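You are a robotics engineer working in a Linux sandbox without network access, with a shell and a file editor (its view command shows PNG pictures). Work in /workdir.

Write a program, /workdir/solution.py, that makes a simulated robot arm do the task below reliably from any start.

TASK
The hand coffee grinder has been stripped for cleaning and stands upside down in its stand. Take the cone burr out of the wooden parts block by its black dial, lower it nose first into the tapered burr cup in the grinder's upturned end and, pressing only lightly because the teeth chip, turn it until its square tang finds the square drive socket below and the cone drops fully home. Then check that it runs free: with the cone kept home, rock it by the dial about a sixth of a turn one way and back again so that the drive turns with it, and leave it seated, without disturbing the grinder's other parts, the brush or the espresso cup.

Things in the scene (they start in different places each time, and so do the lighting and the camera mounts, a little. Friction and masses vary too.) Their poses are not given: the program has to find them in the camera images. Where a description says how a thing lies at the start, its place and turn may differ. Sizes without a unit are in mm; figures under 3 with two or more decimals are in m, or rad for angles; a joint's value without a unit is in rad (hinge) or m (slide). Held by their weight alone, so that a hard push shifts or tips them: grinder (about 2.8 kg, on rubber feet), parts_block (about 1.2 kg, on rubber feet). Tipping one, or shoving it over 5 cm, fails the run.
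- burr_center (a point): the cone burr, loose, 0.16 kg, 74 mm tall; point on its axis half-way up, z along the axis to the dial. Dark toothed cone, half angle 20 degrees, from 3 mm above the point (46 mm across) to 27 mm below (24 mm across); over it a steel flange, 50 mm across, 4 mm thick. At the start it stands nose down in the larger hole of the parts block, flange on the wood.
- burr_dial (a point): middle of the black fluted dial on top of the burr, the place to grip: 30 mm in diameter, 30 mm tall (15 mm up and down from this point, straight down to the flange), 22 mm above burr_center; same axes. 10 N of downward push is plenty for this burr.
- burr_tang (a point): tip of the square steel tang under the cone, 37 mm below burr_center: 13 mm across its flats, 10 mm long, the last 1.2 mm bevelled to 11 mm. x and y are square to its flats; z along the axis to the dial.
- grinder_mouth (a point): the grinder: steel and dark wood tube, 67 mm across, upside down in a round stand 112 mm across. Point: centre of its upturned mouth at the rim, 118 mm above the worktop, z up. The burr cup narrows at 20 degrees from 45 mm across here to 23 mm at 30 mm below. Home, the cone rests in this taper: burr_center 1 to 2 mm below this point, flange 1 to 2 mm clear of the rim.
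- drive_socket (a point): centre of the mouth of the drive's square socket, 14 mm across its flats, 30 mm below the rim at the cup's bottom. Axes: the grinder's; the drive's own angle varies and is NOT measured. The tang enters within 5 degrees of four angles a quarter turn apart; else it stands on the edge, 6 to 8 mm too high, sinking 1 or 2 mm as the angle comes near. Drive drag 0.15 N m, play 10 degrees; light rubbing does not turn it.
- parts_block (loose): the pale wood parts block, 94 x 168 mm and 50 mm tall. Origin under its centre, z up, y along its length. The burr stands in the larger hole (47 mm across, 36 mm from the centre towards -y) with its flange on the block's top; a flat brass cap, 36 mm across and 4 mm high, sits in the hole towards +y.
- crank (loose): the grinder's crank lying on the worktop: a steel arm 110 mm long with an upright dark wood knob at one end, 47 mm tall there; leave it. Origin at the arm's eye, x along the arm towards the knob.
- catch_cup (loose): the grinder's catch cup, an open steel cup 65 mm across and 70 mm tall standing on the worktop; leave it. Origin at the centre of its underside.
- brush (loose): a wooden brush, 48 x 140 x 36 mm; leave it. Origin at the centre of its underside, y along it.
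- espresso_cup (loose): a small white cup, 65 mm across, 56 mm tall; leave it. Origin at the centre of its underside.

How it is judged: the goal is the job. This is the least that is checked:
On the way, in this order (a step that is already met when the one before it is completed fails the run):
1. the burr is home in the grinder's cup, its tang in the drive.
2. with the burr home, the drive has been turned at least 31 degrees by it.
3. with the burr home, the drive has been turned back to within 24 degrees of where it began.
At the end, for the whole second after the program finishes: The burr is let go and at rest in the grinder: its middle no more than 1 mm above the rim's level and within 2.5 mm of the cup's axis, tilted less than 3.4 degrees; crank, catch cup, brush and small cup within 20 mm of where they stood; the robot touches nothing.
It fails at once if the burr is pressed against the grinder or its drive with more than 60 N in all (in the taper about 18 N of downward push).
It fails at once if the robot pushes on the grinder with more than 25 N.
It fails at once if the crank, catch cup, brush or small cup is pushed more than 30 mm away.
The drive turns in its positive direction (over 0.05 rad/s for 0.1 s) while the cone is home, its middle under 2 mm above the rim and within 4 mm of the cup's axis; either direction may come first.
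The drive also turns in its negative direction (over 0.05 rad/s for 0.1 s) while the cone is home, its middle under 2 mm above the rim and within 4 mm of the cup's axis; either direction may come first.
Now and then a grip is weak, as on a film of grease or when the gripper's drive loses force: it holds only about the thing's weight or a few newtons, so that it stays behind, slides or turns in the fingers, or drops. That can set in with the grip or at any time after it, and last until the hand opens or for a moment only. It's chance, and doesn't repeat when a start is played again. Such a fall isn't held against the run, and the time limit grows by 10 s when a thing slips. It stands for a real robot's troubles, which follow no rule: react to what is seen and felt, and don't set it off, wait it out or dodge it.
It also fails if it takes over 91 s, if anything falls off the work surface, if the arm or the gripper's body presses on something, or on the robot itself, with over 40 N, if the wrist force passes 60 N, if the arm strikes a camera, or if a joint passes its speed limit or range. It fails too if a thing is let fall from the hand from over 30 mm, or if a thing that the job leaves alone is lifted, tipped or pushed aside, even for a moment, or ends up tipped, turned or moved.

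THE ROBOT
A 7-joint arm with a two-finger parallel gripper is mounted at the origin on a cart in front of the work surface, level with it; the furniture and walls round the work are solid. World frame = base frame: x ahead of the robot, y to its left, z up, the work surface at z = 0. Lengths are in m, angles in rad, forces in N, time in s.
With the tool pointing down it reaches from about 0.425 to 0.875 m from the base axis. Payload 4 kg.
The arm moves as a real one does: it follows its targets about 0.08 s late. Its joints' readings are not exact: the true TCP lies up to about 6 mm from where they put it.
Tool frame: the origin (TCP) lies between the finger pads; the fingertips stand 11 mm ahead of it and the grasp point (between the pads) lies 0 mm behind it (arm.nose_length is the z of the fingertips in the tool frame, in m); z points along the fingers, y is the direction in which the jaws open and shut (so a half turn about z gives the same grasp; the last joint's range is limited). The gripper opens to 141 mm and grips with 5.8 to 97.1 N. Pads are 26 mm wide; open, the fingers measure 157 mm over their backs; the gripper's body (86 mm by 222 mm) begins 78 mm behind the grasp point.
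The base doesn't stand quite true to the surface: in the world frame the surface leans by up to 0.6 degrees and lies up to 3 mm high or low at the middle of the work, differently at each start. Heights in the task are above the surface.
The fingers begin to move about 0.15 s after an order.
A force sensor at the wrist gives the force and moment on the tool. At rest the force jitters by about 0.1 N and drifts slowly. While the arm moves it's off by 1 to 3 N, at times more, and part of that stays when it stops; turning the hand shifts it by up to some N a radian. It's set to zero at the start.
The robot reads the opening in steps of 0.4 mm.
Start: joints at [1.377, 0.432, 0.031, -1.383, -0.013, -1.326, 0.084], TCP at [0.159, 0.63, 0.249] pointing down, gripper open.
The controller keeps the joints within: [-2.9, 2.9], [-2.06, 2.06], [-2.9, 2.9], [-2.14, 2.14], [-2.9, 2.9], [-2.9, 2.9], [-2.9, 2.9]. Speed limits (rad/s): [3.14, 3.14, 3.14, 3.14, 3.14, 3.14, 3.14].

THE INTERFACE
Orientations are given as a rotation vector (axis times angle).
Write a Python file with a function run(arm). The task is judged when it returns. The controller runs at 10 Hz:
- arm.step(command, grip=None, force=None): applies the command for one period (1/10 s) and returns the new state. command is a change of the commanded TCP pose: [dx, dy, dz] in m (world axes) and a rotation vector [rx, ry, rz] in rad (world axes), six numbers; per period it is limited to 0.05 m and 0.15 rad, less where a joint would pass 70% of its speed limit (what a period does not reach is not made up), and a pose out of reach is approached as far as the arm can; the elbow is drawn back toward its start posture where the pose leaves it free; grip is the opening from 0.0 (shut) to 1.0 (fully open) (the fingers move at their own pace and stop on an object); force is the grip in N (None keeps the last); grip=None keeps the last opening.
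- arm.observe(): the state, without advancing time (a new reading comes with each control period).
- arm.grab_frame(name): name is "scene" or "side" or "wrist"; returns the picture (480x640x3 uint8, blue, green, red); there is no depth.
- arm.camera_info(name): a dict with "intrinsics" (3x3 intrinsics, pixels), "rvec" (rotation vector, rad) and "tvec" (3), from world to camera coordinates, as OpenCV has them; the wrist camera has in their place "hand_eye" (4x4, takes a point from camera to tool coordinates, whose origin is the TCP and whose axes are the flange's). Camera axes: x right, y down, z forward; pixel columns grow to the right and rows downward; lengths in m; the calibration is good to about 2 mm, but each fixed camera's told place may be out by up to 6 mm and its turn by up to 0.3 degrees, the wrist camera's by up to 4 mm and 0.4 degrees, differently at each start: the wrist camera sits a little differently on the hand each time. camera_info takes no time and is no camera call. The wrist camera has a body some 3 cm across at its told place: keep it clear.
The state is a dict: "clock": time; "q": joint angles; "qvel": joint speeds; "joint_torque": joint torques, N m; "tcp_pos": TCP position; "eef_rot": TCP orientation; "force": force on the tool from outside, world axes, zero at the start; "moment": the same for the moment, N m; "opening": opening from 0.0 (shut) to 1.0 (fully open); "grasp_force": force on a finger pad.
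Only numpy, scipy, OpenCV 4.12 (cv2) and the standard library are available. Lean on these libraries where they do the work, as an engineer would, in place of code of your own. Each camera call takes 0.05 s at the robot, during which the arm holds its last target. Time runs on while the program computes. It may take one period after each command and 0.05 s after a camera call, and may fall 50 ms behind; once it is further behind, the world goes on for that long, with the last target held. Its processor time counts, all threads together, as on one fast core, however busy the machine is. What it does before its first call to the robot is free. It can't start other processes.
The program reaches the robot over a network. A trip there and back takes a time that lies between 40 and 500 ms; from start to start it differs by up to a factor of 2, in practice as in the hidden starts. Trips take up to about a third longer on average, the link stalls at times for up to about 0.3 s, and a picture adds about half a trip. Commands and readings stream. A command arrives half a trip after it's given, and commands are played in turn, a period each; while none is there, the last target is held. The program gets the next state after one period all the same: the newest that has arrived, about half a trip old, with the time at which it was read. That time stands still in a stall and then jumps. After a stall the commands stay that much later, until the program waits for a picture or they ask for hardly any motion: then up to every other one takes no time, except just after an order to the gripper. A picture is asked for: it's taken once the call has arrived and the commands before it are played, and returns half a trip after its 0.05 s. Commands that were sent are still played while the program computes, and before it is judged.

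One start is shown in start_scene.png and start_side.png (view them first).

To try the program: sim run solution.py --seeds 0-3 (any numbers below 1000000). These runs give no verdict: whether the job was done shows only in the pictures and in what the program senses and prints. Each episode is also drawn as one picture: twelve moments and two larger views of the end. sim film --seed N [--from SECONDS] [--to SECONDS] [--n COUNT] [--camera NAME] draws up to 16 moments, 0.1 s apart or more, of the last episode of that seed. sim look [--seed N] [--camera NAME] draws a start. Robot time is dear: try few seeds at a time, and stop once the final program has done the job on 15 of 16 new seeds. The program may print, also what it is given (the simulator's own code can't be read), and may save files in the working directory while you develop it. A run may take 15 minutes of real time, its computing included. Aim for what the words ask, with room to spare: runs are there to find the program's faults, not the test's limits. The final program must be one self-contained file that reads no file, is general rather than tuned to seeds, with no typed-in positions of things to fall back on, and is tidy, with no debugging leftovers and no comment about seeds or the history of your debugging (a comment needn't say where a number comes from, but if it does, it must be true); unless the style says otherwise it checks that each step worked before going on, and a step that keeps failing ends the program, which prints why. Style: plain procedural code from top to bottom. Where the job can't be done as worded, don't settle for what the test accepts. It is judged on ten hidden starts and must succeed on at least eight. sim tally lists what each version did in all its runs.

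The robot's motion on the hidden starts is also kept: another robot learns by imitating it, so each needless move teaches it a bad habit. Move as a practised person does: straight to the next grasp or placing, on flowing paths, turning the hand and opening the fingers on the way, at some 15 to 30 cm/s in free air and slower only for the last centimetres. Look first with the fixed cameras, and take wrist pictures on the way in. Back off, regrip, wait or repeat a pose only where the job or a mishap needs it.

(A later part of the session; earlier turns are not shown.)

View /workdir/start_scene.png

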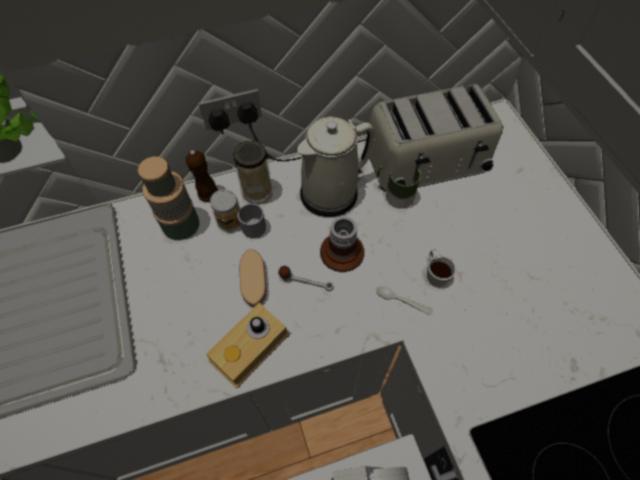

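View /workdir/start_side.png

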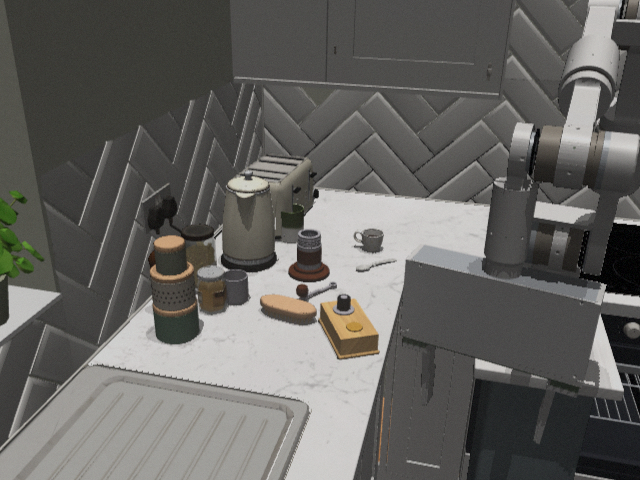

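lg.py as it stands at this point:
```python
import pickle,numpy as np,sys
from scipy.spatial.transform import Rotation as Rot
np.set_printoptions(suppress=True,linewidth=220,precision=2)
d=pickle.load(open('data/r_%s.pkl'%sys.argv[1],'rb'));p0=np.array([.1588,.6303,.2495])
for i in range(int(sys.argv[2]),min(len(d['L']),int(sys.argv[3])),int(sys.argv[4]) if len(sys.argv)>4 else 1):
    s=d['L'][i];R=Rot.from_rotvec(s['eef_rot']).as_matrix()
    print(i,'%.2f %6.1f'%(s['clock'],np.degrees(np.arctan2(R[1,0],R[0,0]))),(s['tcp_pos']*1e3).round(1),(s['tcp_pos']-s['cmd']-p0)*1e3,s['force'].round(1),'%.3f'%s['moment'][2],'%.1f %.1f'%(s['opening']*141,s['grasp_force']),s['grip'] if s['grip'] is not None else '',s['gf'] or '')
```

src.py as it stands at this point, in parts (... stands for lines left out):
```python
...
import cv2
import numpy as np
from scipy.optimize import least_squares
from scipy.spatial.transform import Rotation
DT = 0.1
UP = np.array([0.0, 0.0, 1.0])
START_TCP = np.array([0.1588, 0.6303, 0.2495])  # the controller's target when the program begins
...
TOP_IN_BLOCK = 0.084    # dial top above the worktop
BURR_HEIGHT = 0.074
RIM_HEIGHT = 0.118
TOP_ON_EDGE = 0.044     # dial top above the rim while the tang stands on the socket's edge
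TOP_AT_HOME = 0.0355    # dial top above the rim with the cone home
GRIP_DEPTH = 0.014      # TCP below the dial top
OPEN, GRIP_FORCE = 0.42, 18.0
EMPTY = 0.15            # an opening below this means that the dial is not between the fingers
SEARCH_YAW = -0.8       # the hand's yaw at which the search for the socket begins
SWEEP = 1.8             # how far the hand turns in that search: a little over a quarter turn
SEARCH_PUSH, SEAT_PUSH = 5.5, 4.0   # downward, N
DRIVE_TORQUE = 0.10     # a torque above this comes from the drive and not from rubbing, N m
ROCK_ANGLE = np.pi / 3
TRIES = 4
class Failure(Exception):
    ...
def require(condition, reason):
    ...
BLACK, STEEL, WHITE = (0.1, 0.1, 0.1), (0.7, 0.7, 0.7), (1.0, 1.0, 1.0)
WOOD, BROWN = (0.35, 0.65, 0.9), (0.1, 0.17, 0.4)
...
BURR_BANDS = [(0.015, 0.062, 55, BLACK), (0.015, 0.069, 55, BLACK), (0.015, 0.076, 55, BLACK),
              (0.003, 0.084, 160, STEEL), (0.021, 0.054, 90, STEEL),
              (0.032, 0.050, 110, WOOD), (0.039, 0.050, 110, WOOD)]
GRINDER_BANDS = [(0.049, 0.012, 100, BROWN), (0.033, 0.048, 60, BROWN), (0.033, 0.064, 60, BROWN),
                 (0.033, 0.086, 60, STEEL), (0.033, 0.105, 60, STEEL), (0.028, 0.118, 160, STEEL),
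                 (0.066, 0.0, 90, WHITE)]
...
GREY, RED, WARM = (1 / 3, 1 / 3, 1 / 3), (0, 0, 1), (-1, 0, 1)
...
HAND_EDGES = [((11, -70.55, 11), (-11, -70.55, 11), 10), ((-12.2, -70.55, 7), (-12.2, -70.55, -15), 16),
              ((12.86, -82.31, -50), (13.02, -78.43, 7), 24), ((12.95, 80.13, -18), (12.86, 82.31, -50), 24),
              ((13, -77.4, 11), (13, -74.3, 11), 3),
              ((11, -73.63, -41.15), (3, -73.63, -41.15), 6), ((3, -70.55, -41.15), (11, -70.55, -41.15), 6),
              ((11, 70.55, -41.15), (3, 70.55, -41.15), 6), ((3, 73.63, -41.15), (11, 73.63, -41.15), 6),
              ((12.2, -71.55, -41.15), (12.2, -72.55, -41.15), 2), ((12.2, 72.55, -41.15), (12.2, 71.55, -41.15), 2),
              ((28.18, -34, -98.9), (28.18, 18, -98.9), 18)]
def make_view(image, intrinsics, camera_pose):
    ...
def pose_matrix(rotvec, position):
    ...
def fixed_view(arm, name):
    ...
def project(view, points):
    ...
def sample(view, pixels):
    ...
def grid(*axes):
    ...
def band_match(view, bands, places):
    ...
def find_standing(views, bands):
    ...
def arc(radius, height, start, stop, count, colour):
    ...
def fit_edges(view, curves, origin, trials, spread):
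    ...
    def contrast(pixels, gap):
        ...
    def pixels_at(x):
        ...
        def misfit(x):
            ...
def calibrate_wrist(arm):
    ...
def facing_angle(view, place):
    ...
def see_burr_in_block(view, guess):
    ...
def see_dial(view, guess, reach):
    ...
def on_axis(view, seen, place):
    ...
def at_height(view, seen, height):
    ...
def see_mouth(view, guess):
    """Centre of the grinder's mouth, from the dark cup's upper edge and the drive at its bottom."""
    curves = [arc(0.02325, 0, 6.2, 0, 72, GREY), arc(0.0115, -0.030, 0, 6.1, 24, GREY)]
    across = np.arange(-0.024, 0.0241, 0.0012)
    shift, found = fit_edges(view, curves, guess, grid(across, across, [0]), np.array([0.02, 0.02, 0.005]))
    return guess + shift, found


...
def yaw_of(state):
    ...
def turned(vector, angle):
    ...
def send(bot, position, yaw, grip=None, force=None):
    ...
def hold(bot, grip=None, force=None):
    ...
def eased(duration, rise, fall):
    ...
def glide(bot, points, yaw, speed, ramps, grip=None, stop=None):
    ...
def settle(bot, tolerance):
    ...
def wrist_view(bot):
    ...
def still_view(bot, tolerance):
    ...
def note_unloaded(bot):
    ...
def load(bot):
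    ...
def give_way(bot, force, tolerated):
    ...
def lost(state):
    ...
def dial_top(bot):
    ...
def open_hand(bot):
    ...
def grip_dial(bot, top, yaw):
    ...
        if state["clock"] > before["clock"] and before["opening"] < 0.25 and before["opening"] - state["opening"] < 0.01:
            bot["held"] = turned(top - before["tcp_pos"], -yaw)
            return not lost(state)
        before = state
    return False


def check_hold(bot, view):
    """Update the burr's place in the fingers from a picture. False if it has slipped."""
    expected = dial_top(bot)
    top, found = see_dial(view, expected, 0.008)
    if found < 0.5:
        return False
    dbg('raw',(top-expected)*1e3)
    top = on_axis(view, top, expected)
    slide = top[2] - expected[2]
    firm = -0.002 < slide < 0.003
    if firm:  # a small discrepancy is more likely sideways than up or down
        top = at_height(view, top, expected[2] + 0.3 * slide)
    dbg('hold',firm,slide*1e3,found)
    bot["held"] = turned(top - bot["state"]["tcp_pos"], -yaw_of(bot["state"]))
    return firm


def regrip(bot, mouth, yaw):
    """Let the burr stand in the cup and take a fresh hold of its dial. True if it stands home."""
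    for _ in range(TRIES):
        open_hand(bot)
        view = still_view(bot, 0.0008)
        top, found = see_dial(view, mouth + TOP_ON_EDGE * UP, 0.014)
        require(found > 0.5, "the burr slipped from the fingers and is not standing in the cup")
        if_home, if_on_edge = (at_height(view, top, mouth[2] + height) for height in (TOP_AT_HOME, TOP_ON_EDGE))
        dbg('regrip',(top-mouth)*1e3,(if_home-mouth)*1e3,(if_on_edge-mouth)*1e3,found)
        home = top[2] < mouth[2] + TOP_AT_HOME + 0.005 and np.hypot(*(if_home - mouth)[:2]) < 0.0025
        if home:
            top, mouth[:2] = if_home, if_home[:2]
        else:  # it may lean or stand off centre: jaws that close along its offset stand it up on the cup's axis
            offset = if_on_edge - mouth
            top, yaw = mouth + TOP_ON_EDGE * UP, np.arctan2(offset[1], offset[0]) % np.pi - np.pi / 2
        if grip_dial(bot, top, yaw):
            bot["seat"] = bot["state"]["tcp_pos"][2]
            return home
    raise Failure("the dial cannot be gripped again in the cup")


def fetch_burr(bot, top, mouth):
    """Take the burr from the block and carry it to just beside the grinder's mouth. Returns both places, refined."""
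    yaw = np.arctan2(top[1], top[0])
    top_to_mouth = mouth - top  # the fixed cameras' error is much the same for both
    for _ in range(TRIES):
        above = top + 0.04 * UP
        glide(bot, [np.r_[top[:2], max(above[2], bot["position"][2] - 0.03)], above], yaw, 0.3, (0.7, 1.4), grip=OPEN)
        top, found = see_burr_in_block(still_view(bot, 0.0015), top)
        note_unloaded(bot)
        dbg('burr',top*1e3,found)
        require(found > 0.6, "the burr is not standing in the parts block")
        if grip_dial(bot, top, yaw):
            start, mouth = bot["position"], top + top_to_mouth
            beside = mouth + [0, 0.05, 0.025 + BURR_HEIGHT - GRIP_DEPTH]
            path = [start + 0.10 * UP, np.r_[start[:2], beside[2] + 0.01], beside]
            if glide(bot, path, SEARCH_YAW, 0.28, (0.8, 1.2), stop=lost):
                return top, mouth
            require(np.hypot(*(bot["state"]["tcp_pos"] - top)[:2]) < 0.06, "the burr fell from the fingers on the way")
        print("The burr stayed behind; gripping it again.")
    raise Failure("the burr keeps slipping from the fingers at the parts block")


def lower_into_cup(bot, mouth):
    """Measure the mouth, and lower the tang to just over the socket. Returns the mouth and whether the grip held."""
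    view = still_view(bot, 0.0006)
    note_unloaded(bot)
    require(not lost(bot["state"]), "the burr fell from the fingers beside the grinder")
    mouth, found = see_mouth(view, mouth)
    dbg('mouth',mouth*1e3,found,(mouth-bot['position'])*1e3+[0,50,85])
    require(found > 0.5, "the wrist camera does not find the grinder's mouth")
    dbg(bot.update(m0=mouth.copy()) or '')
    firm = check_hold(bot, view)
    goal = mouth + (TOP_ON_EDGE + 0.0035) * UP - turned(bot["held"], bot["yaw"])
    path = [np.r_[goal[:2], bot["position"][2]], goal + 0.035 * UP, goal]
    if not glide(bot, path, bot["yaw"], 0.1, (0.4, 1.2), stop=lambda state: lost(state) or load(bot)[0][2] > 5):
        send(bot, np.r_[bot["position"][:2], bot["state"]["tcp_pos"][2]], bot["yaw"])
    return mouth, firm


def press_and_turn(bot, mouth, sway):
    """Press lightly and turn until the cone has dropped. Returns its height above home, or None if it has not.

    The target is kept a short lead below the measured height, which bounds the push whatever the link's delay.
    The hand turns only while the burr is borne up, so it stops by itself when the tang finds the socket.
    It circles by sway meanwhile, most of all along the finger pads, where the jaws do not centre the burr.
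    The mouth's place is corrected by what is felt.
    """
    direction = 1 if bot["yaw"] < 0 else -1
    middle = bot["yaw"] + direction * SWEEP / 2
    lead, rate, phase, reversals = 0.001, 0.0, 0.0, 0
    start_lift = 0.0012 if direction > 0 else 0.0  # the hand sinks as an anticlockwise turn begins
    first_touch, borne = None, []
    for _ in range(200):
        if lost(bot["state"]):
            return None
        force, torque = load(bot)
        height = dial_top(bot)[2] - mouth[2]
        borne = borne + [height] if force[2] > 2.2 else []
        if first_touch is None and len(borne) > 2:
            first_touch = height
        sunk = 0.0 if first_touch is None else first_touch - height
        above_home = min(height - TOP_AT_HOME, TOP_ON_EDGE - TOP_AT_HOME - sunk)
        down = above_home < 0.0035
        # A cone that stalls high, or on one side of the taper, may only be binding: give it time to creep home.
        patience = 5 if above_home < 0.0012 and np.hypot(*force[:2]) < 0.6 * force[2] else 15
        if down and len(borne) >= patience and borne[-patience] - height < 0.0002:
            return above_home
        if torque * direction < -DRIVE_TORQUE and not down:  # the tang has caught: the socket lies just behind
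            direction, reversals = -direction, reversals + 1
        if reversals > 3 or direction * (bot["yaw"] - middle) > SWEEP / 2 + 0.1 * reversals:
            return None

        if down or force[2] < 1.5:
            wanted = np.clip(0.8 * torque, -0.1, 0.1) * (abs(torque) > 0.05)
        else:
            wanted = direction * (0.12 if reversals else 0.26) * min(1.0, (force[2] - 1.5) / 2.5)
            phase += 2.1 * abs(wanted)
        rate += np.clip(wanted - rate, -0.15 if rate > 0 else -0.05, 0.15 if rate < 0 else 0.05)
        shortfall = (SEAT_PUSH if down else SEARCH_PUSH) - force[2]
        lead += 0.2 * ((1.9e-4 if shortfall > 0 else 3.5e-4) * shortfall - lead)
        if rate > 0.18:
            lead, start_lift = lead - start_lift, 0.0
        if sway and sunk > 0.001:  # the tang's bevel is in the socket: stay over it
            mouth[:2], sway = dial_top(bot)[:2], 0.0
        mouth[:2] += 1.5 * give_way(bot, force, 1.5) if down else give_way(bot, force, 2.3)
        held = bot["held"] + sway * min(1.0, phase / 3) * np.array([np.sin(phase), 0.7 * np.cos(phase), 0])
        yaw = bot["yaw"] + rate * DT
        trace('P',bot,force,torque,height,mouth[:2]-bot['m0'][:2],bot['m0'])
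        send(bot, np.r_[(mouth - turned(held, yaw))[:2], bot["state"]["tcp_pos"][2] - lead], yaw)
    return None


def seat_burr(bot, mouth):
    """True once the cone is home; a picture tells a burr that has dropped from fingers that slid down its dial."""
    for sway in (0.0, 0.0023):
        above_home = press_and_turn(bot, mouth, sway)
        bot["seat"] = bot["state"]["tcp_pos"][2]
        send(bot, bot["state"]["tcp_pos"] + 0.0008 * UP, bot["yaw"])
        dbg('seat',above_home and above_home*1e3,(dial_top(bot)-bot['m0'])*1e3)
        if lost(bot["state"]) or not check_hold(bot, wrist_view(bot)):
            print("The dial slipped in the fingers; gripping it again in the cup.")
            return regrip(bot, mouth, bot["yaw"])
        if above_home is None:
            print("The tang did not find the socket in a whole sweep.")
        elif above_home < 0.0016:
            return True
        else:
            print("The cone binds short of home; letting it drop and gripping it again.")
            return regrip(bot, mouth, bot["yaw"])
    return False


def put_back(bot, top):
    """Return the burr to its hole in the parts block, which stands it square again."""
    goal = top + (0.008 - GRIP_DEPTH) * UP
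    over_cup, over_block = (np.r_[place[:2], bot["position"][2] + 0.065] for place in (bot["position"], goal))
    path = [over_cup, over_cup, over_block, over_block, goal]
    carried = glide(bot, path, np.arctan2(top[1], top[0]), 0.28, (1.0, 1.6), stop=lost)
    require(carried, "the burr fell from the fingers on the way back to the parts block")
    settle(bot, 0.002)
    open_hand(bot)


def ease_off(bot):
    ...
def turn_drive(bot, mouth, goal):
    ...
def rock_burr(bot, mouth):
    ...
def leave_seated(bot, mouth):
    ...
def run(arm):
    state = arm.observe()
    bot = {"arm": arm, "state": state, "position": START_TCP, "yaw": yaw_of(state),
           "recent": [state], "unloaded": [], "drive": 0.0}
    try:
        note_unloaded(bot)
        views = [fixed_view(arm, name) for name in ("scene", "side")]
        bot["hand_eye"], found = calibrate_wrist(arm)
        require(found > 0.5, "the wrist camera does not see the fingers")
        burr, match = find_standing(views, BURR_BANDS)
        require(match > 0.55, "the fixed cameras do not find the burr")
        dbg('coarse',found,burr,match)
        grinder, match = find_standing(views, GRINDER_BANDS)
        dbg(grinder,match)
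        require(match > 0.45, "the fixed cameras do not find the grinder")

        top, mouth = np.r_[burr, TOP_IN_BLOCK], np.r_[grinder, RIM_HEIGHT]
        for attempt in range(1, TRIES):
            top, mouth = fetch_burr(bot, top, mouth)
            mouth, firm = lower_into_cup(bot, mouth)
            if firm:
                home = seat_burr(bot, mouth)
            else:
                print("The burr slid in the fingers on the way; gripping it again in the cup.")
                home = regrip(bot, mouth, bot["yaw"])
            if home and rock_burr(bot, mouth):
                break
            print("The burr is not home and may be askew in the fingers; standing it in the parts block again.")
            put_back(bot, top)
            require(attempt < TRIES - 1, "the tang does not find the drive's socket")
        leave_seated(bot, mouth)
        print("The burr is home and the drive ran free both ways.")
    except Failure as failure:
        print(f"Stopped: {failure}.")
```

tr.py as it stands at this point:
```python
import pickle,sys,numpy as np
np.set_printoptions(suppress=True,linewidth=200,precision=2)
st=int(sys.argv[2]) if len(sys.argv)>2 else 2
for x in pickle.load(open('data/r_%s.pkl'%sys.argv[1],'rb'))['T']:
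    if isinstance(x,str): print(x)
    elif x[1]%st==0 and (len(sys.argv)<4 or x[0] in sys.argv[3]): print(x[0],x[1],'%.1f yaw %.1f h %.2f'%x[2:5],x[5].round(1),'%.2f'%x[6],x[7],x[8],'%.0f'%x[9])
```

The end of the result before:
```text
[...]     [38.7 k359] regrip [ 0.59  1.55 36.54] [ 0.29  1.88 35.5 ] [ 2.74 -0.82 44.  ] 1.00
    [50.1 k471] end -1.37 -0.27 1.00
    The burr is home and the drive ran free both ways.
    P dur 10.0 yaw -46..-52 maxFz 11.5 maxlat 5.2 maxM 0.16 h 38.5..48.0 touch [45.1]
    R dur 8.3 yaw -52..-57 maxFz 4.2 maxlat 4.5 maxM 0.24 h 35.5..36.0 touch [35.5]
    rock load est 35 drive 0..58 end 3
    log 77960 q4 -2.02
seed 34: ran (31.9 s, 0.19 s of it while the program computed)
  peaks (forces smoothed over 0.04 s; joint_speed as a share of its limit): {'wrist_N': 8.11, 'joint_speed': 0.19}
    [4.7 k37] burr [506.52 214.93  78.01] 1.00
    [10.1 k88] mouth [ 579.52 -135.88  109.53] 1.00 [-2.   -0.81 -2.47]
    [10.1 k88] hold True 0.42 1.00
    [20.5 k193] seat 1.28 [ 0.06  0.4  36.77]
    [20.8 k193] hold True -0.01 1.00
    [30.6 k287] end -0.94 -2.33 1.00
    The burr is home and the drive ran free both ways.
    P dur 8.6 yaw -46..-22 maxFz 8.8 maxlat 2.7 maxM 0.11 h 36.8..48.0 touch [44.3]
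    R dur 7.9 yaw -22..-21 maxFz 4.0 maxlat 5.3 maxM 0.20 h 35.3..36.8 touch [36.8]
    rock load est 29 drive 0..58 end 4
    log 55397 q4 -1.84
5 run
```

```bash
cd /workdir && python lg.py 63388 44 66; echo; python lg.py 77960 42 64; echo;python lg.py 42580 42 64; python a6.py 63388 77960 42580 62326 55397
```

```text
44 5.54   15.4 [549.6 147.5  68.8] [-0.03 -0.01  1.12] [-1.9  1.  -0.5] 0.017 59.1 0.0  
45 5.64   15.4 [549.7 147.5  67.9] [0.04 0.01 0.18] [-1.4  0.9  0. ] 0.015 59.1 0.0 0.0 18.0
46 5.74   15.4 [549.6 147.4  67.2] [-0.07 -0.04 -0.46] [-1.4  0.7  0. ] 0.017 59.1 0.0 0.0 18.0
47 5.84   15.4 [549.4 147.3  66.7] [-0.24 -0.12 -1.04] [-1.1  0.9  0.1] 0.015 57.5 0.0 0.0 18.0
48 5.94   15.4 [549.2 147.3  66.1] [-0.42 -0.2  -1.59] [-1.5  0.6 -0.7] 0.011 46.0 0.0 0.0 18.0
49 6.03   15.4 [549.1 147.2  65.6] [-0.57 -0.26 -2.04] [-1.4  1.  -0.9] 0.015 33.3 0.0 0.0 18.0
50 6.14   15.4 [548.9 147.3  65.8] [-0.76 -0.2  -1.9 ] [-1.2  0.7 -1.8] 0.016 29.7 18.0 0.0 18.0
51 6.23   15.4 [549.1 147.3  66.4] [-0.54 -0.16 -1.34] [-1.1  0.9 -2.2] 0.020 29.7 18.0 0.0 18.0
52 6.33   15.4 [549.4 147.4  66.9] [-0.31 -0.09 -0.99] [-1.3  1.2 -1.9] 0.022 29.7 18.0  
53 6.44   15.4 [549.5 147.4  67.4] [-0.16 -0.04 -2.48] [-1.7  1.2 -2.1] 0.022 29.7 18.0  
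54 6.54   15.2 [549.8 147.5  68. ] [ 0.09  0.03 -6.95] [-1.9  1.  -1.8] 0.018 29.7 18.0  
55 6.64   14.7 [549.3 147.3  69.8] [ -0.33  -0.13 -14.3 ] [-1.2  1.4 -1.6] 0.026 29.7 18.0  
56 6.74   13.5 [546.8 146.9  74.1] [ -2.97  -0.37 -23.6 ] [-1.7  1.2 -3. ] 0.010 29.7 18.0  
57 6.84   11.5 [545.8 147.1  83.7] [ -4.2    0.53 -31.78] [-2.   2.4 -3.2] 0.022 29.7 18.0  
58 6.94    8.6 [546.7 146.5  97.6] [ -4.28   2.31 -38.56] [-2.  -0.3 -3.2] 0.015 29.7 18.0  
59 7.04    4.7 [547.8 145.7 115.5] [ -5.55   7.5  -42.28] [-2.3  2.  -3.3] 0.018 29.7 18.0  
60 7.14    0.1 [549.  144.2 136.2] [ -9.13  18.19 -40.14] [-0.6  1.4 -3.8] 0.004 29.7 18.0  
61 7.23   -4.1 [550.4 142.1 155.6] [-14.62  33.79 -33.17] [-1.1  4.3 -1.5] 0.016 29.7 18.0  
62 7.33   -9.2 [555.2 130.7 174.1] [-17.72  42.36 -21.82] [-1.5  3.1 -0.9] 0.017 29.7 18.0  
63 7.44  -14.8 [562.8 111.9 187.9] [-18.12  43.71 -11.81] [-2.5  1.5 -0.7] 0.012 29.7 10.5  
64 7.54  -20.0 [571.   91.9 197.3] [-17.4   42.72  -4.13] [-1.3  1.3 -1. ] 0.008 29.7 18.0  
65 7.64  -25.0 [579.   71.6 201.7] [-16.12  39.45  -0.35] [-1.3  1.3 -3.1] 0.012 29.7 18.0  

42 5.36   21.1 [450.5 169.4  65.6] [ 0.02 -0.16  1.48] [ 0.7  0.4 -0.5] 0.011 59.1 0.0  
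43 5.47   21.1 [450.6 169.5  64.4] [ 0.07 -0.09  0.26] [ 0.5  0.3 -0.5] 0.012 59.1 0.0 0.0 18.0
44 5.57   21.1 [450.6 169.6  64.2] [0.1  0.01 0.08] [ 0.6  0.6 -0.2] 0.013 59.1 0.0 0.0 18.0
45 5.67   21.1 [450.5 169.7  64.1] [ 0.03  0.1  -0.  ] [ 0.5  0.6 -0.2] 0.005 58.3 0.0 0.0 18.0
46 5.77   21.1 [450.4 169.7  64. ] [-0.05  0.16 -0.08] [ 0.6  0.4 -0.3] 0.003 47.2 0.0 0.0 18.0
47 5.87   21.1 [450.4 169.8  63.9] [-0.13  0.22 -0.16] [ 0.5  0.3 -0.1] 0.008 33.3 0.0 0.0 18.0
48 5.97   21.1 [450.4 169.8  63.9] [-0.12  0.17 -0.19] [0.6 0.  0.9] 0.010 29.7 18.0 0.0 18.0
49 6.07   21.1 [450.4 169.7  63.9] [-0.12  0.17 -0.2 ] [-0.  0.  2.] 0.013 29.7 18.0 0.0 18.0
50 6.17   21.1 [450.4 169.7  63.9] [-0.12  0.17 -0.45] [-0.3  0.3  2.6] 0.011 29.7 18.0  
51 6.27   21.1 [450.4 169.7  63.9] [-0.11  0.17 -2.55] [-0.6  0.   3.9] 0.016 29.7 18.0  
52 6.37   21.1 [450.4 169.7  63.9] [-0.1   0.17 -8.04] [-0.8  0.4  4. ] 0.015 29.7 18.0  
53 6.47   20.6 [450.2 169.8  64.2] [ -0.35   0.22 -17.64] [ 0.8  0.4 -2.6] 0.010 29.7 18.0  
54 6.57   19.4 [448.1 168.9  69. ] [ -2.54  -0.38 -27.65] [ 0.   1.1 -3.3] 0.017 29.7 18.0  
55 6.63   18.1 [447.1 168.3  75.5] [ -4.03   0.26 -40.33] [ 0.1  0.5 -2.7] 0.018 29.7 18.0  
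56 6.63   18.1 [447.1 168.3  75.5] [ -5.52   4.27 -62.52] [ 0.1  0.5 -2.7] 0.018 29.7 18.0  
57 6.87   10.8 [448.9 167.9 110.7] [ -7.43  13.99 -49.14] [0.6 1.4 0.5] -0.001 29.7 18.0  
58 6.97    7.9 [449.5 166.2 123.9] [-13.24  29.49 -52.27] [ 2.3  0.6 -5.1] 0.007 29.7 18.0  
59 7.07    3.2 [451.2 159.3 145.4] [-19.36  43.61 -40.91] [ 0.7  0.9 -1.9] 0.009 29.7 18.0  
60 7.17   -1.8 [456.9 147.2 164.9] [-21.98  53.95 -27.32] [ 0.9  1.5 -1.7] 0.008 29.7 18.0  
61 7.27   -7.1 [464.1 128.2 178.5] [-23.36  57.82 -17.21] [ 2.1  0.8 -1.9] 0.014 29.7 18.0  
62 7.37  -12.3 [472.4 105.7 187. ] [-23.28  57.53 -10.47] [ 0.5  0.5 -3. ] 0.009 29.7 18.0  
63 7.47  -17.5 [480.9  82.8 193.4] [-22.5   55.42  -4.95] [ 0.4 -0.2 -3.9] 0.009 29.7 18.0  

42 5.33   22.1 [503.9 208.4  69.4] [-0.25  0.34  1.18] [ 0.7 -1.7 -0.4] 0.034 59.1 0.0  
43 5.44   22.2 [504.  208.4  68.4] [-0.13  0.27  0.15] [ 0.7 -1.7  0.3] 0.026 59.1 0.0 0.0 18.0
44 5.53   22.2 [504.  208.2  67.9] [-0.12  0.13 -0.32] [ 0.8 -1.7  0.5] 0.030 59.1 0.0 0.0 18.0
45 5.64   22.2 [503.9 208.1  67.4] [-0.23 -0.03 -0.83] [ 0.5 -1.4  0.4] 0.038 57.5 0.0 0.0 18.0
46 5.74   22.2 [503.8 207.9  67. ] [-0.36 -0.15 -1.29] [ 0.6 -1.8  0.3] 0.027 46.0 0.0 0.0 18.0
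47 5.83   22.2 [503.7 207.8  66.6] [-0.47 -0.25 -1.7 ] [ 0.6 -1.7  0.2] 0.027 33.3 0.0 0.0 18.0
48 5.93   22.2 [503.6 207.8  66.5] [-0.51 -0.26 -1.77] [ 0.8 -1.5 -1.4] 0.030 29.7 18.0 0.0 18.0
49 6.03   22.2 [503.4 207.8  66.7] [-0.71 -0.26 -1.54] [ 0.4 -1.7 -1.8] 0.024 29.7 18.0 0.0 18.0
50 6.14   22.2 [503.6 207.9  67.3] [-0.5 -0.2 -1.2] [ 0.7 -1.5 -2.1] 0.027 29.7 18.0  
51 6.23   22.2 [503.9 208.   67.7] [-0.24 -0.08 -3.16] [ 0.8 -1.4 -1.9] 0.023 29.7 18.0  
52 6.33   22.1 [504.2 208.1  68.5] [ 0.09  0.06 -8.71] [ 0.5 -1.7 -1.3] 0.037 29.7 11.9  
53 6.43   21.6 [503.6 207.8  70.5] [ -0.54  -0.21 -18.14] [ 1.  -1.2 -2.9] 0.031 29.7 18.0  
54 6.53   20.4 [500.8 207.   75.8] [ -3.29  -0.37 -29.68] [ 0.2 -0.9 -3.9] 0.028 29.7 18.0  
55 6.63   18.4 [500.6 207.4  87.4] [ -3.39   2.56 -40.04] [-1.2 -1.9 -2.3] 0.037 29.7 18.0  
56 6.74   15.2 [502.3 207.3 105.8] [ -1.44  10.84 -46.04] [ 0.7  0.2 -3.8] 0.037 29.7 18.0  
57 6.83   11.6 [502.1 205.2 125.7] [ -0.99  27.23 -46.98] [ 0.8 -2.7 -3.8] 0.038 29.7 18.0  
58 6.93    7.3 [500.8 200.6 149.5] [ -1.33  47.62 -36.18] [-1.4  2.1 -2. ] 0.030 29.7 18.0  
59 7.03    2.3 [500.9 183.1 170.4] [ -0.34  57.37 -22.93] [-0.3  0.9 -0.9] 0.038 29.7 18.0  
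60 7.13   -3.0 [500.4 158.  184.3] [  0.2   60.25 -13.5 ] [ 0.1 -2.3 -2.4] 0.027 29.7 18.0  
61 7.24   -8.8 [501.4 128.6 194.6] [ 2.17 58.92 -5.91] [ 0.3 -1.4  1.2] 0.038 29.7 18.0  
62 7.33  -13.6 [501.8 103.2 199.1] [ 3.56 60.71 -2.83] [-0.4 -2.4 -1.1] 0.045 29.7 18.0  
63 7.43  -18.9 [500.8  75.  201.8] [ 3.5  57.83 -0.72] [-0.1 -2.6 -1. ] 0.036 29.7 18.0  
63388 2 op 0.21 yaw -46 [-0.14 -0.05  8.87] [ 2.12  0.12 14.  ] tang-top [-1.75 -0.15] tang [ 0.37 -0.03] 0.97
63388 3 op 0.42 yaw -46 [6.72 1.35 8.17] [6.72 1.35 8.17] tang-top [-5.86 -1.23] tang [0.86 0.12] 0.95
63388 4 op 0.42 yaw 15 [ -0.82   0.74 -43.45] [ -0.82   0.74 -43.45] tang-top [1.14 0.23] tang [0.32 0.97] 0.97
63388 5 op 0.21 yaw -46 [-0.63 -0.07 12.83] [-0.1  -0.02 14.  ] tang-top [0.31 0.03] tang [0.21 0.  ] 0.93
63388 6 op 0.21 yaw 15 [-0.57  0.02 12.99] [-0.11  0.06 14.  ] tang-top [ 0.12 -0.01] tang [0.01 0.05] 0.95
63388 7 op 0.42 yaw 28 [ -0.79   0.07 -38.9 ] [ -0.79   0.07 -38.9 ] tang-top [0.92 0.37] tang [0.12 0.43] 0.97
77960 2 op 0.21 yaw -46 [-0.66 -0.24  6.7 ] [ 2.39  0.03 14.  ] tang-top [-2.    0.16] tang [0.39 0.19] 0.93
77960 3 op 0.42 yaw -46 [6.2  1.45 5.88] [6.2  1.45 5.88] tang-top [-5.74 -1.15] tang [0.46 0.3 ] 0.85
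77960 4 op 0.42 yaw 20 [ -1.48  -0.06 -42.28] [ -1.48  -0.06 -42.28] tang-top [0.2  0.17] tang [-1.29  0.11] 1.00
77960 5 op 0.21 yaw -46 [-0.43 -0.18 12.31] [ 0.3  -0.12 14.  ] tang-top [-0.21  0.49] tang [0.09 0.37] 0.80
77960 6 op 0.21 yaw -52 [-0.59 -0.24 12.27] [ 0.15 -0.17 14.  ] tang-top [0.43 0.8 ] tang [0.58 0.62] 0.80
77960 7 op 0.21 yaw -52 [-0.32 -0.19 12.55] [ 0.3  -0.14 14.  ] tang-top [-0.09  0.52] tang [0.21 0.38] 0.93
77960 8 op 0.42 yaw -52 [ 0.01  0.78 11.79] [ 0.01  0.78 11.79] tang-top [0.69 0.07] tang [0.7  0.85] 0.95
77960 9 op 0.42 yaw -59 [ -0.26   0.95 -37.35] [ -0.26   0.95 -37.35] tang-top [ 0.79 -0.46] tang [0.53 0.5 ] 1.00
42580 2 op 0.21 yaw -46 [-0.83 -0.07 10.92] [ 0.52  0.08 14.  ] tang-top [0.06 0.23] tang [0.58 0.31] 0.88
42580 3 op 0.21 yaw -5 [-0.54  0.   11.74] [ 0.45  0.11 14.  ] tang-top [0.51 0.67] tang [0.96 0.79] 0.85
42580 4 op 0.42 yaw -5 [ 0.09 -0.43  9.18] [ 0.09 -0.43  9.18] tang-top [1.43 0.59] tang [1.52 0.16] 0.70
42580 5 op 0.42 yaw -15 [ -2.07   0.01 -39.61] [ -2.07   0.01 -39.61] tang-top [2.01 0.96] tang [-0.05  0.97] 0.88
62326 2 op 0.21 yaw -46 [-0.68 -0.08 13.48] [-0.44 -0.06 14.  ] tang-top [0.6  0.17] tang [0.16 0.11] 0.95
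62326 3 op 0.21 yaw -46 [-1.06 -0.08 12.48] [-0.36 -0.02 14.  ] tang-top [0.49 0.27] tang [0.14 0.25] 0.93
62326 4 op 0.21 yaw -46 [-0.8 -0.1 13.3] [-0.47 -0.08 14.  ] tang-top [0.73 0.56] tang [0.26 0.48] 0.80
62326 5 op 0.42 yaw -46 [-0.31  0.06 13.25] [-0.31  0.06 13.25] tang-top [0.95 0.95] tang [0.64 1.  ] 0.70
62326 6 op 0.42 yaw -52 [ -0.53   0.31 -37.13] [ -0.53   0.31 -37.13] tang-top [0.86 0.43] tang [0.33 0.73] 0.88
55397 2 op 0.21 yaw -46 [ 0.41 -0.04 15.83] [-0.44 -0.08 14.  ] tang-top [0.34 0.22] tang [-0.11  0.14] 0.82
55397 3 op 0.21 yaw -22 [ 0.57  0.01 16.11] [-0.42 -0.03 14.  ] tang-top [0.35 0.14] tang [-0.07  0.11] 0.75
55397 4 op 0.42 yaw -23 [ -0.48  -0.54 -37.57] [ -0.48  -0.54 -37.57] tang-top [0.66 0.15] tang [ 0.18 -0.39] 0.85
```

```bash
cd /workdir && python tr.py 77960 2 P | sed -n '14,85p' | cut -c1-100; python tr.py 42580 3 P | sed -n '18,38p' | cut -c1-100;  python tr.py 42580 2 R | sed -n '10,50p' | cut -c1-100; python a6.py slide1 | head -2
```

```text
P 248 26.9 yaw -46.0 h 47.97 [ 0.6 -0.  -0.1] -0.00 [0. 0.] [0.06 0.48] 18
P 250 27.1 yaw -46.0 h 46.93 [0.1 0.2 0. ] -0.00 [0. 0.] [-0.03  0.17] 18
P 252 27.2 yaw -46.0 h 45.91 [-0.1  0.4  1.8] 0.00 [0. 0.] [0.1  0.02] 18
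P 254 27.4 yaw -46.0 h 45.14 [-0.3 -0.   6.1] -0.01 [0. 0.] [ 0.48 -0.3 ] 18
P 256 27.6 yaw -45.5 h 43.80 [-0.  -0.2  4.8] -0.08 [0. 0.] [ 0.45 -0.24] 18
P 258 27.9 yaw -43.7 h 43.77 [ 0.3 -0.3  3. ] -0.15 [0. 0.] [ 0.41 -0.19] 18
P 260 28.1 yaw -42.1 h 43.84 [0.  0.1 1.3] -0.15 [0. 0.] [ 0.37 -0.16] 18
P 262 28.2 yaw -42.3 h 43.83 [0.  0.  1.4] -0.14 [0. 0.] [ 0.35 -0.13] 18
P 264 28.4 yaw -43.1 h 43.80 [ 0.1 -0.3  2.4] -0.09 [0. 0.] [ 0.35 -0.12] 18
P 266 28.6 yaw -43.9 h 43.73 [-0.  -0.3  4. ] -0.07 [0. 0.] [ 0.36 -0.13] 18
P 268 28.9 yaw -44.6 h 43.67 [-0.1 -0.3  4.4] -0.05 [0. 0.] [ 0.34 -0.13] 18
P 270 29.1 yaw -45.8 h 43.59 [ 0.1 -0.4  4.4] -0.01 [0. 0.] [ 0.33 -0.16] 18
P 272 29.2 yaw -47.2 h 43.51 [-0.2 -0.3  4. ] -0.00 [0. 0.] [ 0.3  -0.17] 18
P 274 29.4 yaw -48.6 h 43.49 [ 0.7 -0.4  1.9] 0.00 [0. 0.] [ 0.22 -0.1 ] 18
P 276 29.6 yaw -49.7 h 43.48 [ 0.6 -0.8  1.1] -0.00 [0. 0.] [ 0.13 -0.04] 18
P 278 29.9 yaw -50.0 h 43.41 [ 1.3 -0.5  1.6] -0.01 [0. 0.] [ 0.05 -0.12] 18
P 280 30.1 yaw -50.0 h 43.04 [ 1.5 -1.   2.9] -0.03 [0. 0.] [0.02 0.07] 18
P 282 30.2 yaw -50.3 h 42.68 [ 1.6 -1.4  2.8] -0.02 [0. 0.] [-0.06  0.13] 18
P 284 30.4 yaw -51.0 h 42.34 [ 2.  -1.   2.4] -0.02 [ 0.01 -0.01] [-0.15  0.14] 18
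[30.6 k286] seat None [-0.16  0.11 42.  ]
[30.9 k286] raw [-0.75  0.74 -2.09]
[30.9 k286] hold True 0.33 0.98
P 286 30.9 yaw -51.9 h 41.94 [ 1.6 -1.1  1.4] -0.01 [ 0.01 -0.01] [-0.18  0.13] 18
P 288 31.1 yaw -51.9 h 41.93 [ 1.4 -1.1  1.8] -0.01 [ 0.01 -0.01] [-0.18  0.16] 18
P 290 31.3 yaw -51.8 h 41.41 [ 1.8 -0.4  2.1] -0.02 [ 0.01 -0.01] [-0.2   0.12] 18
P 292 31.5 yaw -51.2 h 40.76 [ 2.2 -0.5  2.2] -0.02 [ 0.01 -0.01] [-0.14  0.06] 18
P 294 31.7 yaw -50.5 h 40.31 [ 1.7 -0.4  4. ] -0.05 [ 0.01 -0.01] [-0.11  0.02] 18
P 296 31.9 yaw -49.4 h 40.21 [ 2.5 -0.5  6.2] -0.11 [ 0.02 -0.01] [-0.21  0.12] 18
P 298 32.1 yaw -47.2 h 40.30 [ 1.3 -2.8  2.1] -0.14 [ 0.06 -0.05] [-0.35  0.52] 18
P 300 32.3 yaw -46.9 h 40.29 [ 2.4 -2.7  1.7] -0.13 [ 0.1 -0.1] [-0.4   0.64] 18
P 302 32.5 yaw -47.3 h 40.30 [ 2.6 -2.8  1.9] -0.09 [ 0.16 -0.17] [-0.45  0.66] 18
P 304 32.7 yaw -47.5 h 40.38 [ 1.8 -3.1 -0.7] -0.08 [ 0.2  -0.23] [-0.43  0.7 ] 18
P 306 32.9 yaw -48.0 h 40.34 [ 0.7 -2.8  1. ] -0.04 [ 0.23 -0.28] [-0.17  0.58] 18
P 308 33.0 yaw -48.3 h 40.28 [-0.1 -2.6  2.6] -0.03 [ 0.23 -0.3 ] [0.06 0.46] 18
P 310 33.3 yaw -48.7 h 40.10 [-0.1 -2.3  4.3] -0.03 [ 0.23 -0.31] [0.07 0.49] 18
P 312 33.5 yaw -49.3 h 39.60 [ 0.1 -2.5  3. ] -0.02 [ 0.23 -0.31] [0.1  0.51] 18
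P 314 33.7 yaw -50.5 h 38.94 [-1.1 -2.6  1.9] -0.01 [0.25 0.31] [0.46 0.25] 18
P 316 33.9 yaw -51.6 h 38.64 [-2.8 -1.8  2.7] 0.01 [0.14 0.22] [ 0.7  -0.01] 18
P 318 34.1 yaw -51.7 h 38.52 [-4.8 -0.4  9.8] 0.04 [-0.12  0.17] [ 0.76 -0.08] 18
P 320 34.3 yaw -51.6 h 38.48 [-4.6 -0.7 10.1] 0.01 [-0.12  0.17] [ 0.74 -0.04] 18
P 322 34.5 yaw -51.6 h 38.54 [-3.3 -1.5  6. ] 0.02 [-0.32  0.1 ] [ 0.7  -0.03] 18
P 324 34.7 yaw -51.7 h 38.60 [-1.7 -2.1  1.4] -0.01 [-0.41  0.01] [0.47 0.15] 18
P 326 34.9 yaw -51.7 h 38.69 [-0.5 -2.7 -1. ] -0.00 [-0.44 -0.1 ] [0.29 0.3 ] 18
P 328 35.1 yaw -51.7 h 38.70 [ 0.3 -2.9 -1.3] -0.01 [-0.43 -0.23] [0.26 0.33] 18
P 330 35.3 yaw -51.7 h 38.67 [ 0.1 -2.7  0.4] -0.02 [-0.43 -0.35] [0.25 0.3 ] 18
P 332 35.5 yaw -51.7 h 38.64 [-0.1 -2.8  2. ] -0.02 [-0.42 -0.46] [0.28 0.29] 18
P 334 35.7 yaw -51.6 h 38.61 [ 0.2 -2.4  3.6] -0.04 [-0.42 -0.55] [0.28 0.29] 18
P 336 35.9 yaw -51.6 h 38.57 [ 0.5 -2.2  4.9] -0.04 [-0.4  -0.62] [0.27 0.24] 18
P 338 36.1 yaw -51.7 h 38.55 [ 0.3 -2.   5.8] -0.03 [-0.4  -0.67] [0.26 0.18] 18
P 340 36.3 yaw -51.7 h 38.55 [ 0.5 -0.8  5. ] -0.04 [-0.4  -0.67] [0.27 0.1 ] 18
P 342 36.5 yaw -51.7 h 38.56 [ 0.7 -0.   4.3] -0.04 [-0.4  -0.67] [0.27 0.04] 18
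P 344 36.7 yaw -51.6 h 38.57 [0.6 0.2 3.7] -0.05 [-0.4  -0.67] [0.28 0.06] 18
P 346 36.9 yaw -51.6 h 38.58 [1.  0.2 2.9] -0.05 [-0.4  -0.67] [0.26 0.07] 18
[37.1 k348] seat 3.09 [ 0.24  0.06 38.59]
[37.3 k348] raw [-0.47  0.51 -1.92]
[37.3 k348] hold True -0.31 0.98
[38.7 k359] regrip [ 0.59  1.55 36.54] [ 0.29  1.88 35.5 ] [ 2.74 -0.82 44.  ] 1.00
[50.1 k471] end -1.37 -0.27 1.00
P 129 14.3 yaw -10.9 h 46.44 [1.2 1.1 0.1] -0.01 [0. 0.] [0.15 0.88] 18
P 132 14.6 yaw -10.9 h 46.25 [0.6 0.8 0.1] -0.01 [0. 0.] [0.27 0.66] 18
P 135 14.9 yaw -11.0 h 46.26 [ 0.9  2.4 -0. ] -0.01 [0.   0.01] [ 0.18 -0.03] 18
P 138 15.2 yaw -11.0 h 46.26 [ 0.6  2.4 -0.3] -0.01 [0.01 0.03] [ 0.18 -0.04] 18
P 141 15.5 yaw -11.0 h 45.56 [1.2 2.2 1.7] 0.00 [0.02 0.05] [0.17 0.01] 18
P 144 15.8 yaw -10.7 h 44.99 [1.  2.  1.6] -0.00 [0.02 0.05] [0.18 0.02] 18
P 147 16.1 yaw -10.3 h 44.47 [1.4 2.1 1.8] -0.01 [0.03 0.06] [0.14 0.04] 18
P 150 16.4 yaw -9.9 h 43.89 [1.5 2.4 2.1] -0.01 [0.05 0.09] [0.13 0.07] 18
P 153 16.7 yaw -9.3 h 43.38 [2.  2.5 3. ] -0.01 [0.09 0.15] [0.1  0.04] 18
P 156 17.0 yaw -7.7 h 42.78 [1.  1.9 2.5] -0.01 [0.09 0.16] [0.12 0.25] 18
P 159 17.3 yaw -5.1 h 42.17 [1.7 2.5 3.9] -0.03 [0.19 0.29] [0.26 0.44] 18
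P 162 17.6 yaw -4.7 h 42.03 [1.3 2.5 4.4] -0.03 [0.29 0.47] [0.34 0.44] 18
P 165 17.9 yaw -4.6 h 41.90 [1.8 1.9 4.4] -0.02 [0.37 0.58] [0.33 0.52] 18
P 168 18.2 yaw -4.6 h 41.75 [2.2 2.7 4.8] -0.02 [0.51 0.75] [0.16 0.53] 18
P 171 18.5 yaw -4.6 h 41.62 [2.9 2.3 6. ] -0.02 [0.73 0.97] [0.08 0.53] 18
P 174 18.8 yaw -4.7 h 41.53 [2.4 1.8 4.9] -0.02 [0.83 1.03] [0.16 0.58] 18
P 177 19.1 yaw -4.7 h 41.53 [1.3 1.2 3.8] -0.02 [0.9  1.09] [0.35 0.65] 18
P 180 19.4 yaw -4.7 h 41.56 [0.8 0.5 3.1] -0.01 [0.9  1.09] [0.52 0.7 ] 18
[19.7 k183] seat 2.35 [ 0.62  0.75 41.56]
[20.0 k183] raw [-1.56  0.   -3.42]
[20.0 k183] hold True 0.11 1.00
[20.0 k183] hold True 0.11 1.00
[21.1 k192] regrip [-1.5  -0.8  35.89] [-1.67 -0.81 35.5 ] [ 2.   -0.68 44.  ] 0.98
R 206 22.6 yaw -4.7 h 35.50 [-0.1  0.3  2.5] -0.01 [0.71 0.  ] [-0. -0.] 18
R 208 22.7 yaw -4.6 h 35.51 [0.  0.4 2.2] -0.01 [0.54 0.  ] [-0. -0.] 18
R 210 22.9 yaw -3.9 h 35.50 [-0.1  1.2  2.6] -0.06 [0.43 0.  ] [-0.04 -0.04] 18
R 212 23.1 yaw -1.9 h 35.44 [-0.4  0.4  5.2] -0.24 [0.6  1.96] [-0.   -0.04] 18
R 214 23.3 yaw 0.2 h 35.43 [-0.3  0.9  6.3] -0.36 [0.87 4.06] [-0.01 -0.06] 18
R 216 23.5 yaw 2.0 h 35.49 [ 0.2 -0.1  2.4] -0.30 [0.65 5.88] [-0.01 -0.08] 18
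R 218 23.8 yaw 3.4 h 35.55 [ 1.4 -0.  -0.7] -0.22 [0.29 7.31] [-0.06 -0.08] 18
R 220 23.9 yaw 5.7 h 35.56 [ 1.6  0.2 -2.1] -0.20 [0.01 9.56] [-0.1  -0.09] 18
R 222 24.1 yaw 9.3 h 35.56 [ 2.5 -0.1 -1.1] -0.21 [-0.12 13.2 ] [-0.11 -0.15] 18
R 224 24.3 yaw 14.3 h 35.54 [ 2.3 -0.7 -0.7] -0.22 [-0.18 18.2 ] [-0.05 -0.21] 18
R 226 24.5 yaw 20.0 h 35.53 [ 2.1 -1.1 -0.4] -0.19 [-0.2  23.88] [-0.01 -0.28] 18
R 228 24.7 yaw 25.7 h 35.52 [ 2.3 -0.5 -0.6] -0.20 [-0.21 29.62] [ 0.03 -0.36] 18
R 230 24.9 yaw 31.4 h 35.53 [ 2.2 -0.6 -0.1] -0.25 [-0.22 35.32] [ 0.11 -0.41] 18
R 232 25.1 yaw 36.9 h 35.51 [ 2.1 -0.4 -1.4] -0.19 [-0.27 40.81] [ 0.15 -0.48] 18
R 234 25.3 yaw 42.3 h 35.51 [ 2.  -0.5 -1. ] -0.19 [-0.27 46.18] [ 0.22 -0.53] 18
R 236 25.5 yaw 46.6 h 35.53 [ 2.3 -0.2 -0.3] -0.24 [-0.26 50.46] [ 0.29 -0.55] 18
R 238 25.7 yaw 50.0 h 35.51 [ 2.4  0.1 -0.2] -0.21 [-0.25 53.82] [ 0.34 -0.57] 18
R 240 25.9 yaw 52.7 h 35.50 [ 2.7 -0.6 -0.4] -0.20 [-0.23 56.56] [ 0.37 -0.6 ] 18
R 242 26.1 yaw 54.4 h 35.52 [ 3.1 -0.6 -0.7] -0.20 [-0.26 58.27] [ 0.37 -0.61] 18
R 244 26.3 yaw 53.8 h 35.63 [ 5.7 -1.8 -5.4] -0.04 [-0.45 58.27] [ 0.18 -0.59] 18
R 246 26.6 yaw 52.2 h 36.15 [ 5.7 -1.8 -2.5] 0.00 [-0.52 58.27] [-0.13 -0.6 ] 18
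R 248 26.7 yaw 50.3 h 36.37 [ 4.  -1.   0.2] 0.03 [-0.4  58.27] [-0.16 -0.62] 18
R 250 26.9 yaw 48.1 h 36.01 [ 2.2 -1.1  2.9] 0.02 [-0.15 58.27] [ 0.09 -0.52] 18
R 252 27.1 yaw 46.6 h 35.56 [ 2.7 -0.8  3.1] 0.03 [ 0.04 58.27] [ 0.31 -0.53] 18
R 254 27.3 yaw 44.6 h 35.48 [ 2.  -1.2  2.6] 0.09 [ 0.11 58.27] [ 0.3  -0.54] 18
R 256 27.5 yaw 42.1 h 35.47 [ 2.1 -1.1  2.8] 0.07 [ 0.13 58.27] [ 0.27 -0.54] 18
R 258 27.7 yaw 38.6 h 35.48 [ 2.  -1.4  2.5] 0.23 [ 0.14 54.71] [ 0.23 -0.49] 18
R 260 27.9 yaw 33.6 h 35.49 [ 2.3 -0.7  3.3] 0.27 [ 0.22 49.73] [ 0.16 -0.46] 18
R 262 28.1 yaw 27.9 h 35.49 [ 1.3 -1.5  2.9] 0.22 [ 0.23 44.03] [ 0.1  -0.41] 18
R 264 28.4 yaw 21.9 h 35.49 [ 1.6 -0.9  2.8] 0.22 [ 0.24 38.05] [ 0.04 -0.36] 18
R 266 28.5 yaw 16.5 h 35.52 [ 1.2 -1.3  3.2] 0.29 [ 0.25 32.61] [ 0.01 -0.3 ] 18
R 268 28.8 yaw 10.5 h 35.50 [ 1.3 -1.3  3.3] 0.24 [ 0.32 26.61] [-0.04 -0.24] 18
R 270 28.9 yaw 5.0 h 35.51 [ 1.2 -0.8  3. ] 0.24 [ 0.29 21.12] [-0.07 -0.17] 18
R 272 29.1 yaw -0.6 h 35.53 [ 1.2 -1.2  3.1] 0.27 [ 0.31 15.56] [-0.08 -0.09] 18
R 274 29.3 yaw -5.0 h 35.53 [ 1.3 -1.2  3.1] 0.25 [ 0.29 11.16] [-0.1  -0.03] 18
R 276 29.5 yaw -8.7 h 35.52 [ 1.3 -0.9  3.2] 0.24 [1.12 7.39] [-0.1   0.02] 18
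R 278 29.7 yaw -11.7 h 35.62 [ 1.9 -0.7 -1.5] 0.21 [0.9  4.44] [-0.11  0.07] 18
[31.8 k296] end -0.74 -2.20 1.00
slide1 2 op 0.21 yaw -46 [ 0.53 -0.04  7.84] [ 3.21  0.18 14.  ] tang-top [ 1.29 -0.06] tang [4.5  0.12] 0.95
slide1 3 op 0.21 yaw 59 [0.96 0.07 8.73] [ 3.24  0.25 14.  ] tang-top [ 0.11 -0.1 ] tang [3.35 0.16] 0.95
```

```bash
cd /workdir && python - <<'E'
s=open('src.py').read()
def rep(a,b):
    global s
    assert s.count(a)==1,a
    s=s.replace(a,b)
def between(a,b,new):
    global s
    i=s.index(a);j=s.index(b);s=s[:i]+new+s[j:]
rep("arc(0.02325, 0, 6.2","arc(0.02312, 0, 6.2")
between('def check_hold','def regrip','''def check_hold(bot, view):
    """Update the burr's place in the fingers from a picture. Returns how far it has slid; infinity if it is gone."""
    expected = dial_top(bot)
    top, found = see_dial(view, expected, 0.008)
    if found < 0.5 or lost(bot["state"]):
        return np.inf
    dbg('raw',(top-expected)*1e3)
    top = on_axis(view, top, expected)
    slide = top[2] - expected[2]
    if -0.001 < slide < 0.002:  # a small discrepancy is more likely sideways than up or down
        top = at_height(view, top, expected[2] + 0.3 * slide)
    dbg('hold',slide*1e3,found)
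    bot["held"] = turned(top - bot["state"]["tcp_pos"], -yaw_of(bot["state"]))
    return abs(slide)


''')
rep('''            require(np.hypot(*(bot["state"]["tcp_pos"] - top)[:2]) < 0.06, "the burr fell from the fingers on the way")
        print("The burr stayed behind; gripping it again.")''','''        print("The burr slipped from the fingers; looking for it in the parts block.")''')
rep("firm = check_hold(bot, view)","slide = check_hold(bot, view)")
rep("    return mouth, firm\n","    return mouth, slide\n")
rep("Returns the mouth and whether the grip held.","Returns the mouth and the burr's slide.")
rep("mouth, firm = lower_into_cup","mouth, slide = lower_into_cup")
rep("            if firm:\n","            if slide < 0.01:\n")
rep("The burr slid in the fingers on the way;","The burr has nearly slid out of the fingers;")
rep('''Returns its height above home, or None if it has not.''','''Returns "home", "bound" (short of it), "missed" or "lost".''')
rep('''        if lost(bot["state"]):
            return None
        force, torque = load(bot)
        height''','''        if lost(bot["state"]):
            return "lost"
        force, torque = load(bot)
        height''')
rep('''        patience = 5 if above_home < 0.0012 and np.hypot(*force[:2]) < 0.6 * force[2] else 15
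        if down and len(borne) >= patience and borne[-patience] - height < 0.0002:
            return above_home
''','''        centred = np.hypot(*force[:2]) < 0.6 * force[2]
        patience = 5 if centred and above_home < 0.0012 else 15
        if down and len(borne) >= patience and borne[-patience] - height < 0.0002:
            dbg('stall',above_home*1e3,centred,patience)
            return "home" if above_home < (0.0025 if centred else 0.0012) else "bound"
''')
rep('''        if reversals > 3 or direction * (bot["yaw"] - middle) > SWEEP / 2 + 0.1 * reversals:
            return None
''','''        if reversals > 3:
            return "bound"
        if direction * (bot["yaw"] - middle) > SWEEP / 2 + (0.4 if reversals or sunk > 0.001 else 0.0):
            return "missed"
''')
rep('''- lead], yaw)
    return None''','''- lead], yaw)
    return "bound"''')
between('def seat_burr','def put_back','''def seat_burr(bot, mouth):
    """True once the cone is home; a picture tells a burr that has dropped from fingers that slid down its dial."""
    for sway in (0.0, 0.0023):
        outcome = press_and_turn(bot, mouth, sway)
        bot["seat"] = bot["state"]["tcp_pos"][2]
        send(bot, bot["state"]["tcp_pos"] + 0.0008 * UP, bot["yaw"])
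        dbg('seat',outcome,(dial_top(bot)-bot['m0'])*1e3)
        if check_hold(bot, wrist_view(bot)) > 0.0025:
            print("The dial slipped in the fingers; gripping it again in the cup.")
            return regrip(bot, mouth, bot["yaw"])
        if outcome == "home":
            return True
        if outcome == "bound":
            print("The cone binds short of home; letting it drop and gripping it again.")
            return regrip(bot, mouth, bot["yaw"])
        print("The tang did not find the socket in a whole sweep.")
    return False


''')
open('src.py','w').write(s)
E
cat > a7.py <<'E'
exec(open('an.py').read())
import re
for t in ['62326','63388','77960','55397','94970','84217']:
    d,W,he=loadlog('data/r_%s.pkl'%t)
    m=[x for x in d['T'] if isinstance(x,str) and 'mouth' in x][0];m=np.array(m.split('mouth [')[1].split(']')[0].split(),float)/1e3
    f=W[2];v=make_view(f['im'],f['info']['intrinsics'],pose_matrix(f['st']['eef_rot'],f['st']['tcp_pos'])@he)
    print(t,(see_mouth(v,m)[0]-m)*1e3)
E
python a7.py
```

```text
62326 [ 0.55 -0.16  2.05]
63388 [ 0.3  -0.01  1.43]
77960 [ 0.29 -0.03  1.43]
55397 [ 0.31 -0.02  1.45]
94970 [0.3  0.01 1.45]
84217 [ 0.3  -0.01  1.47]
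```

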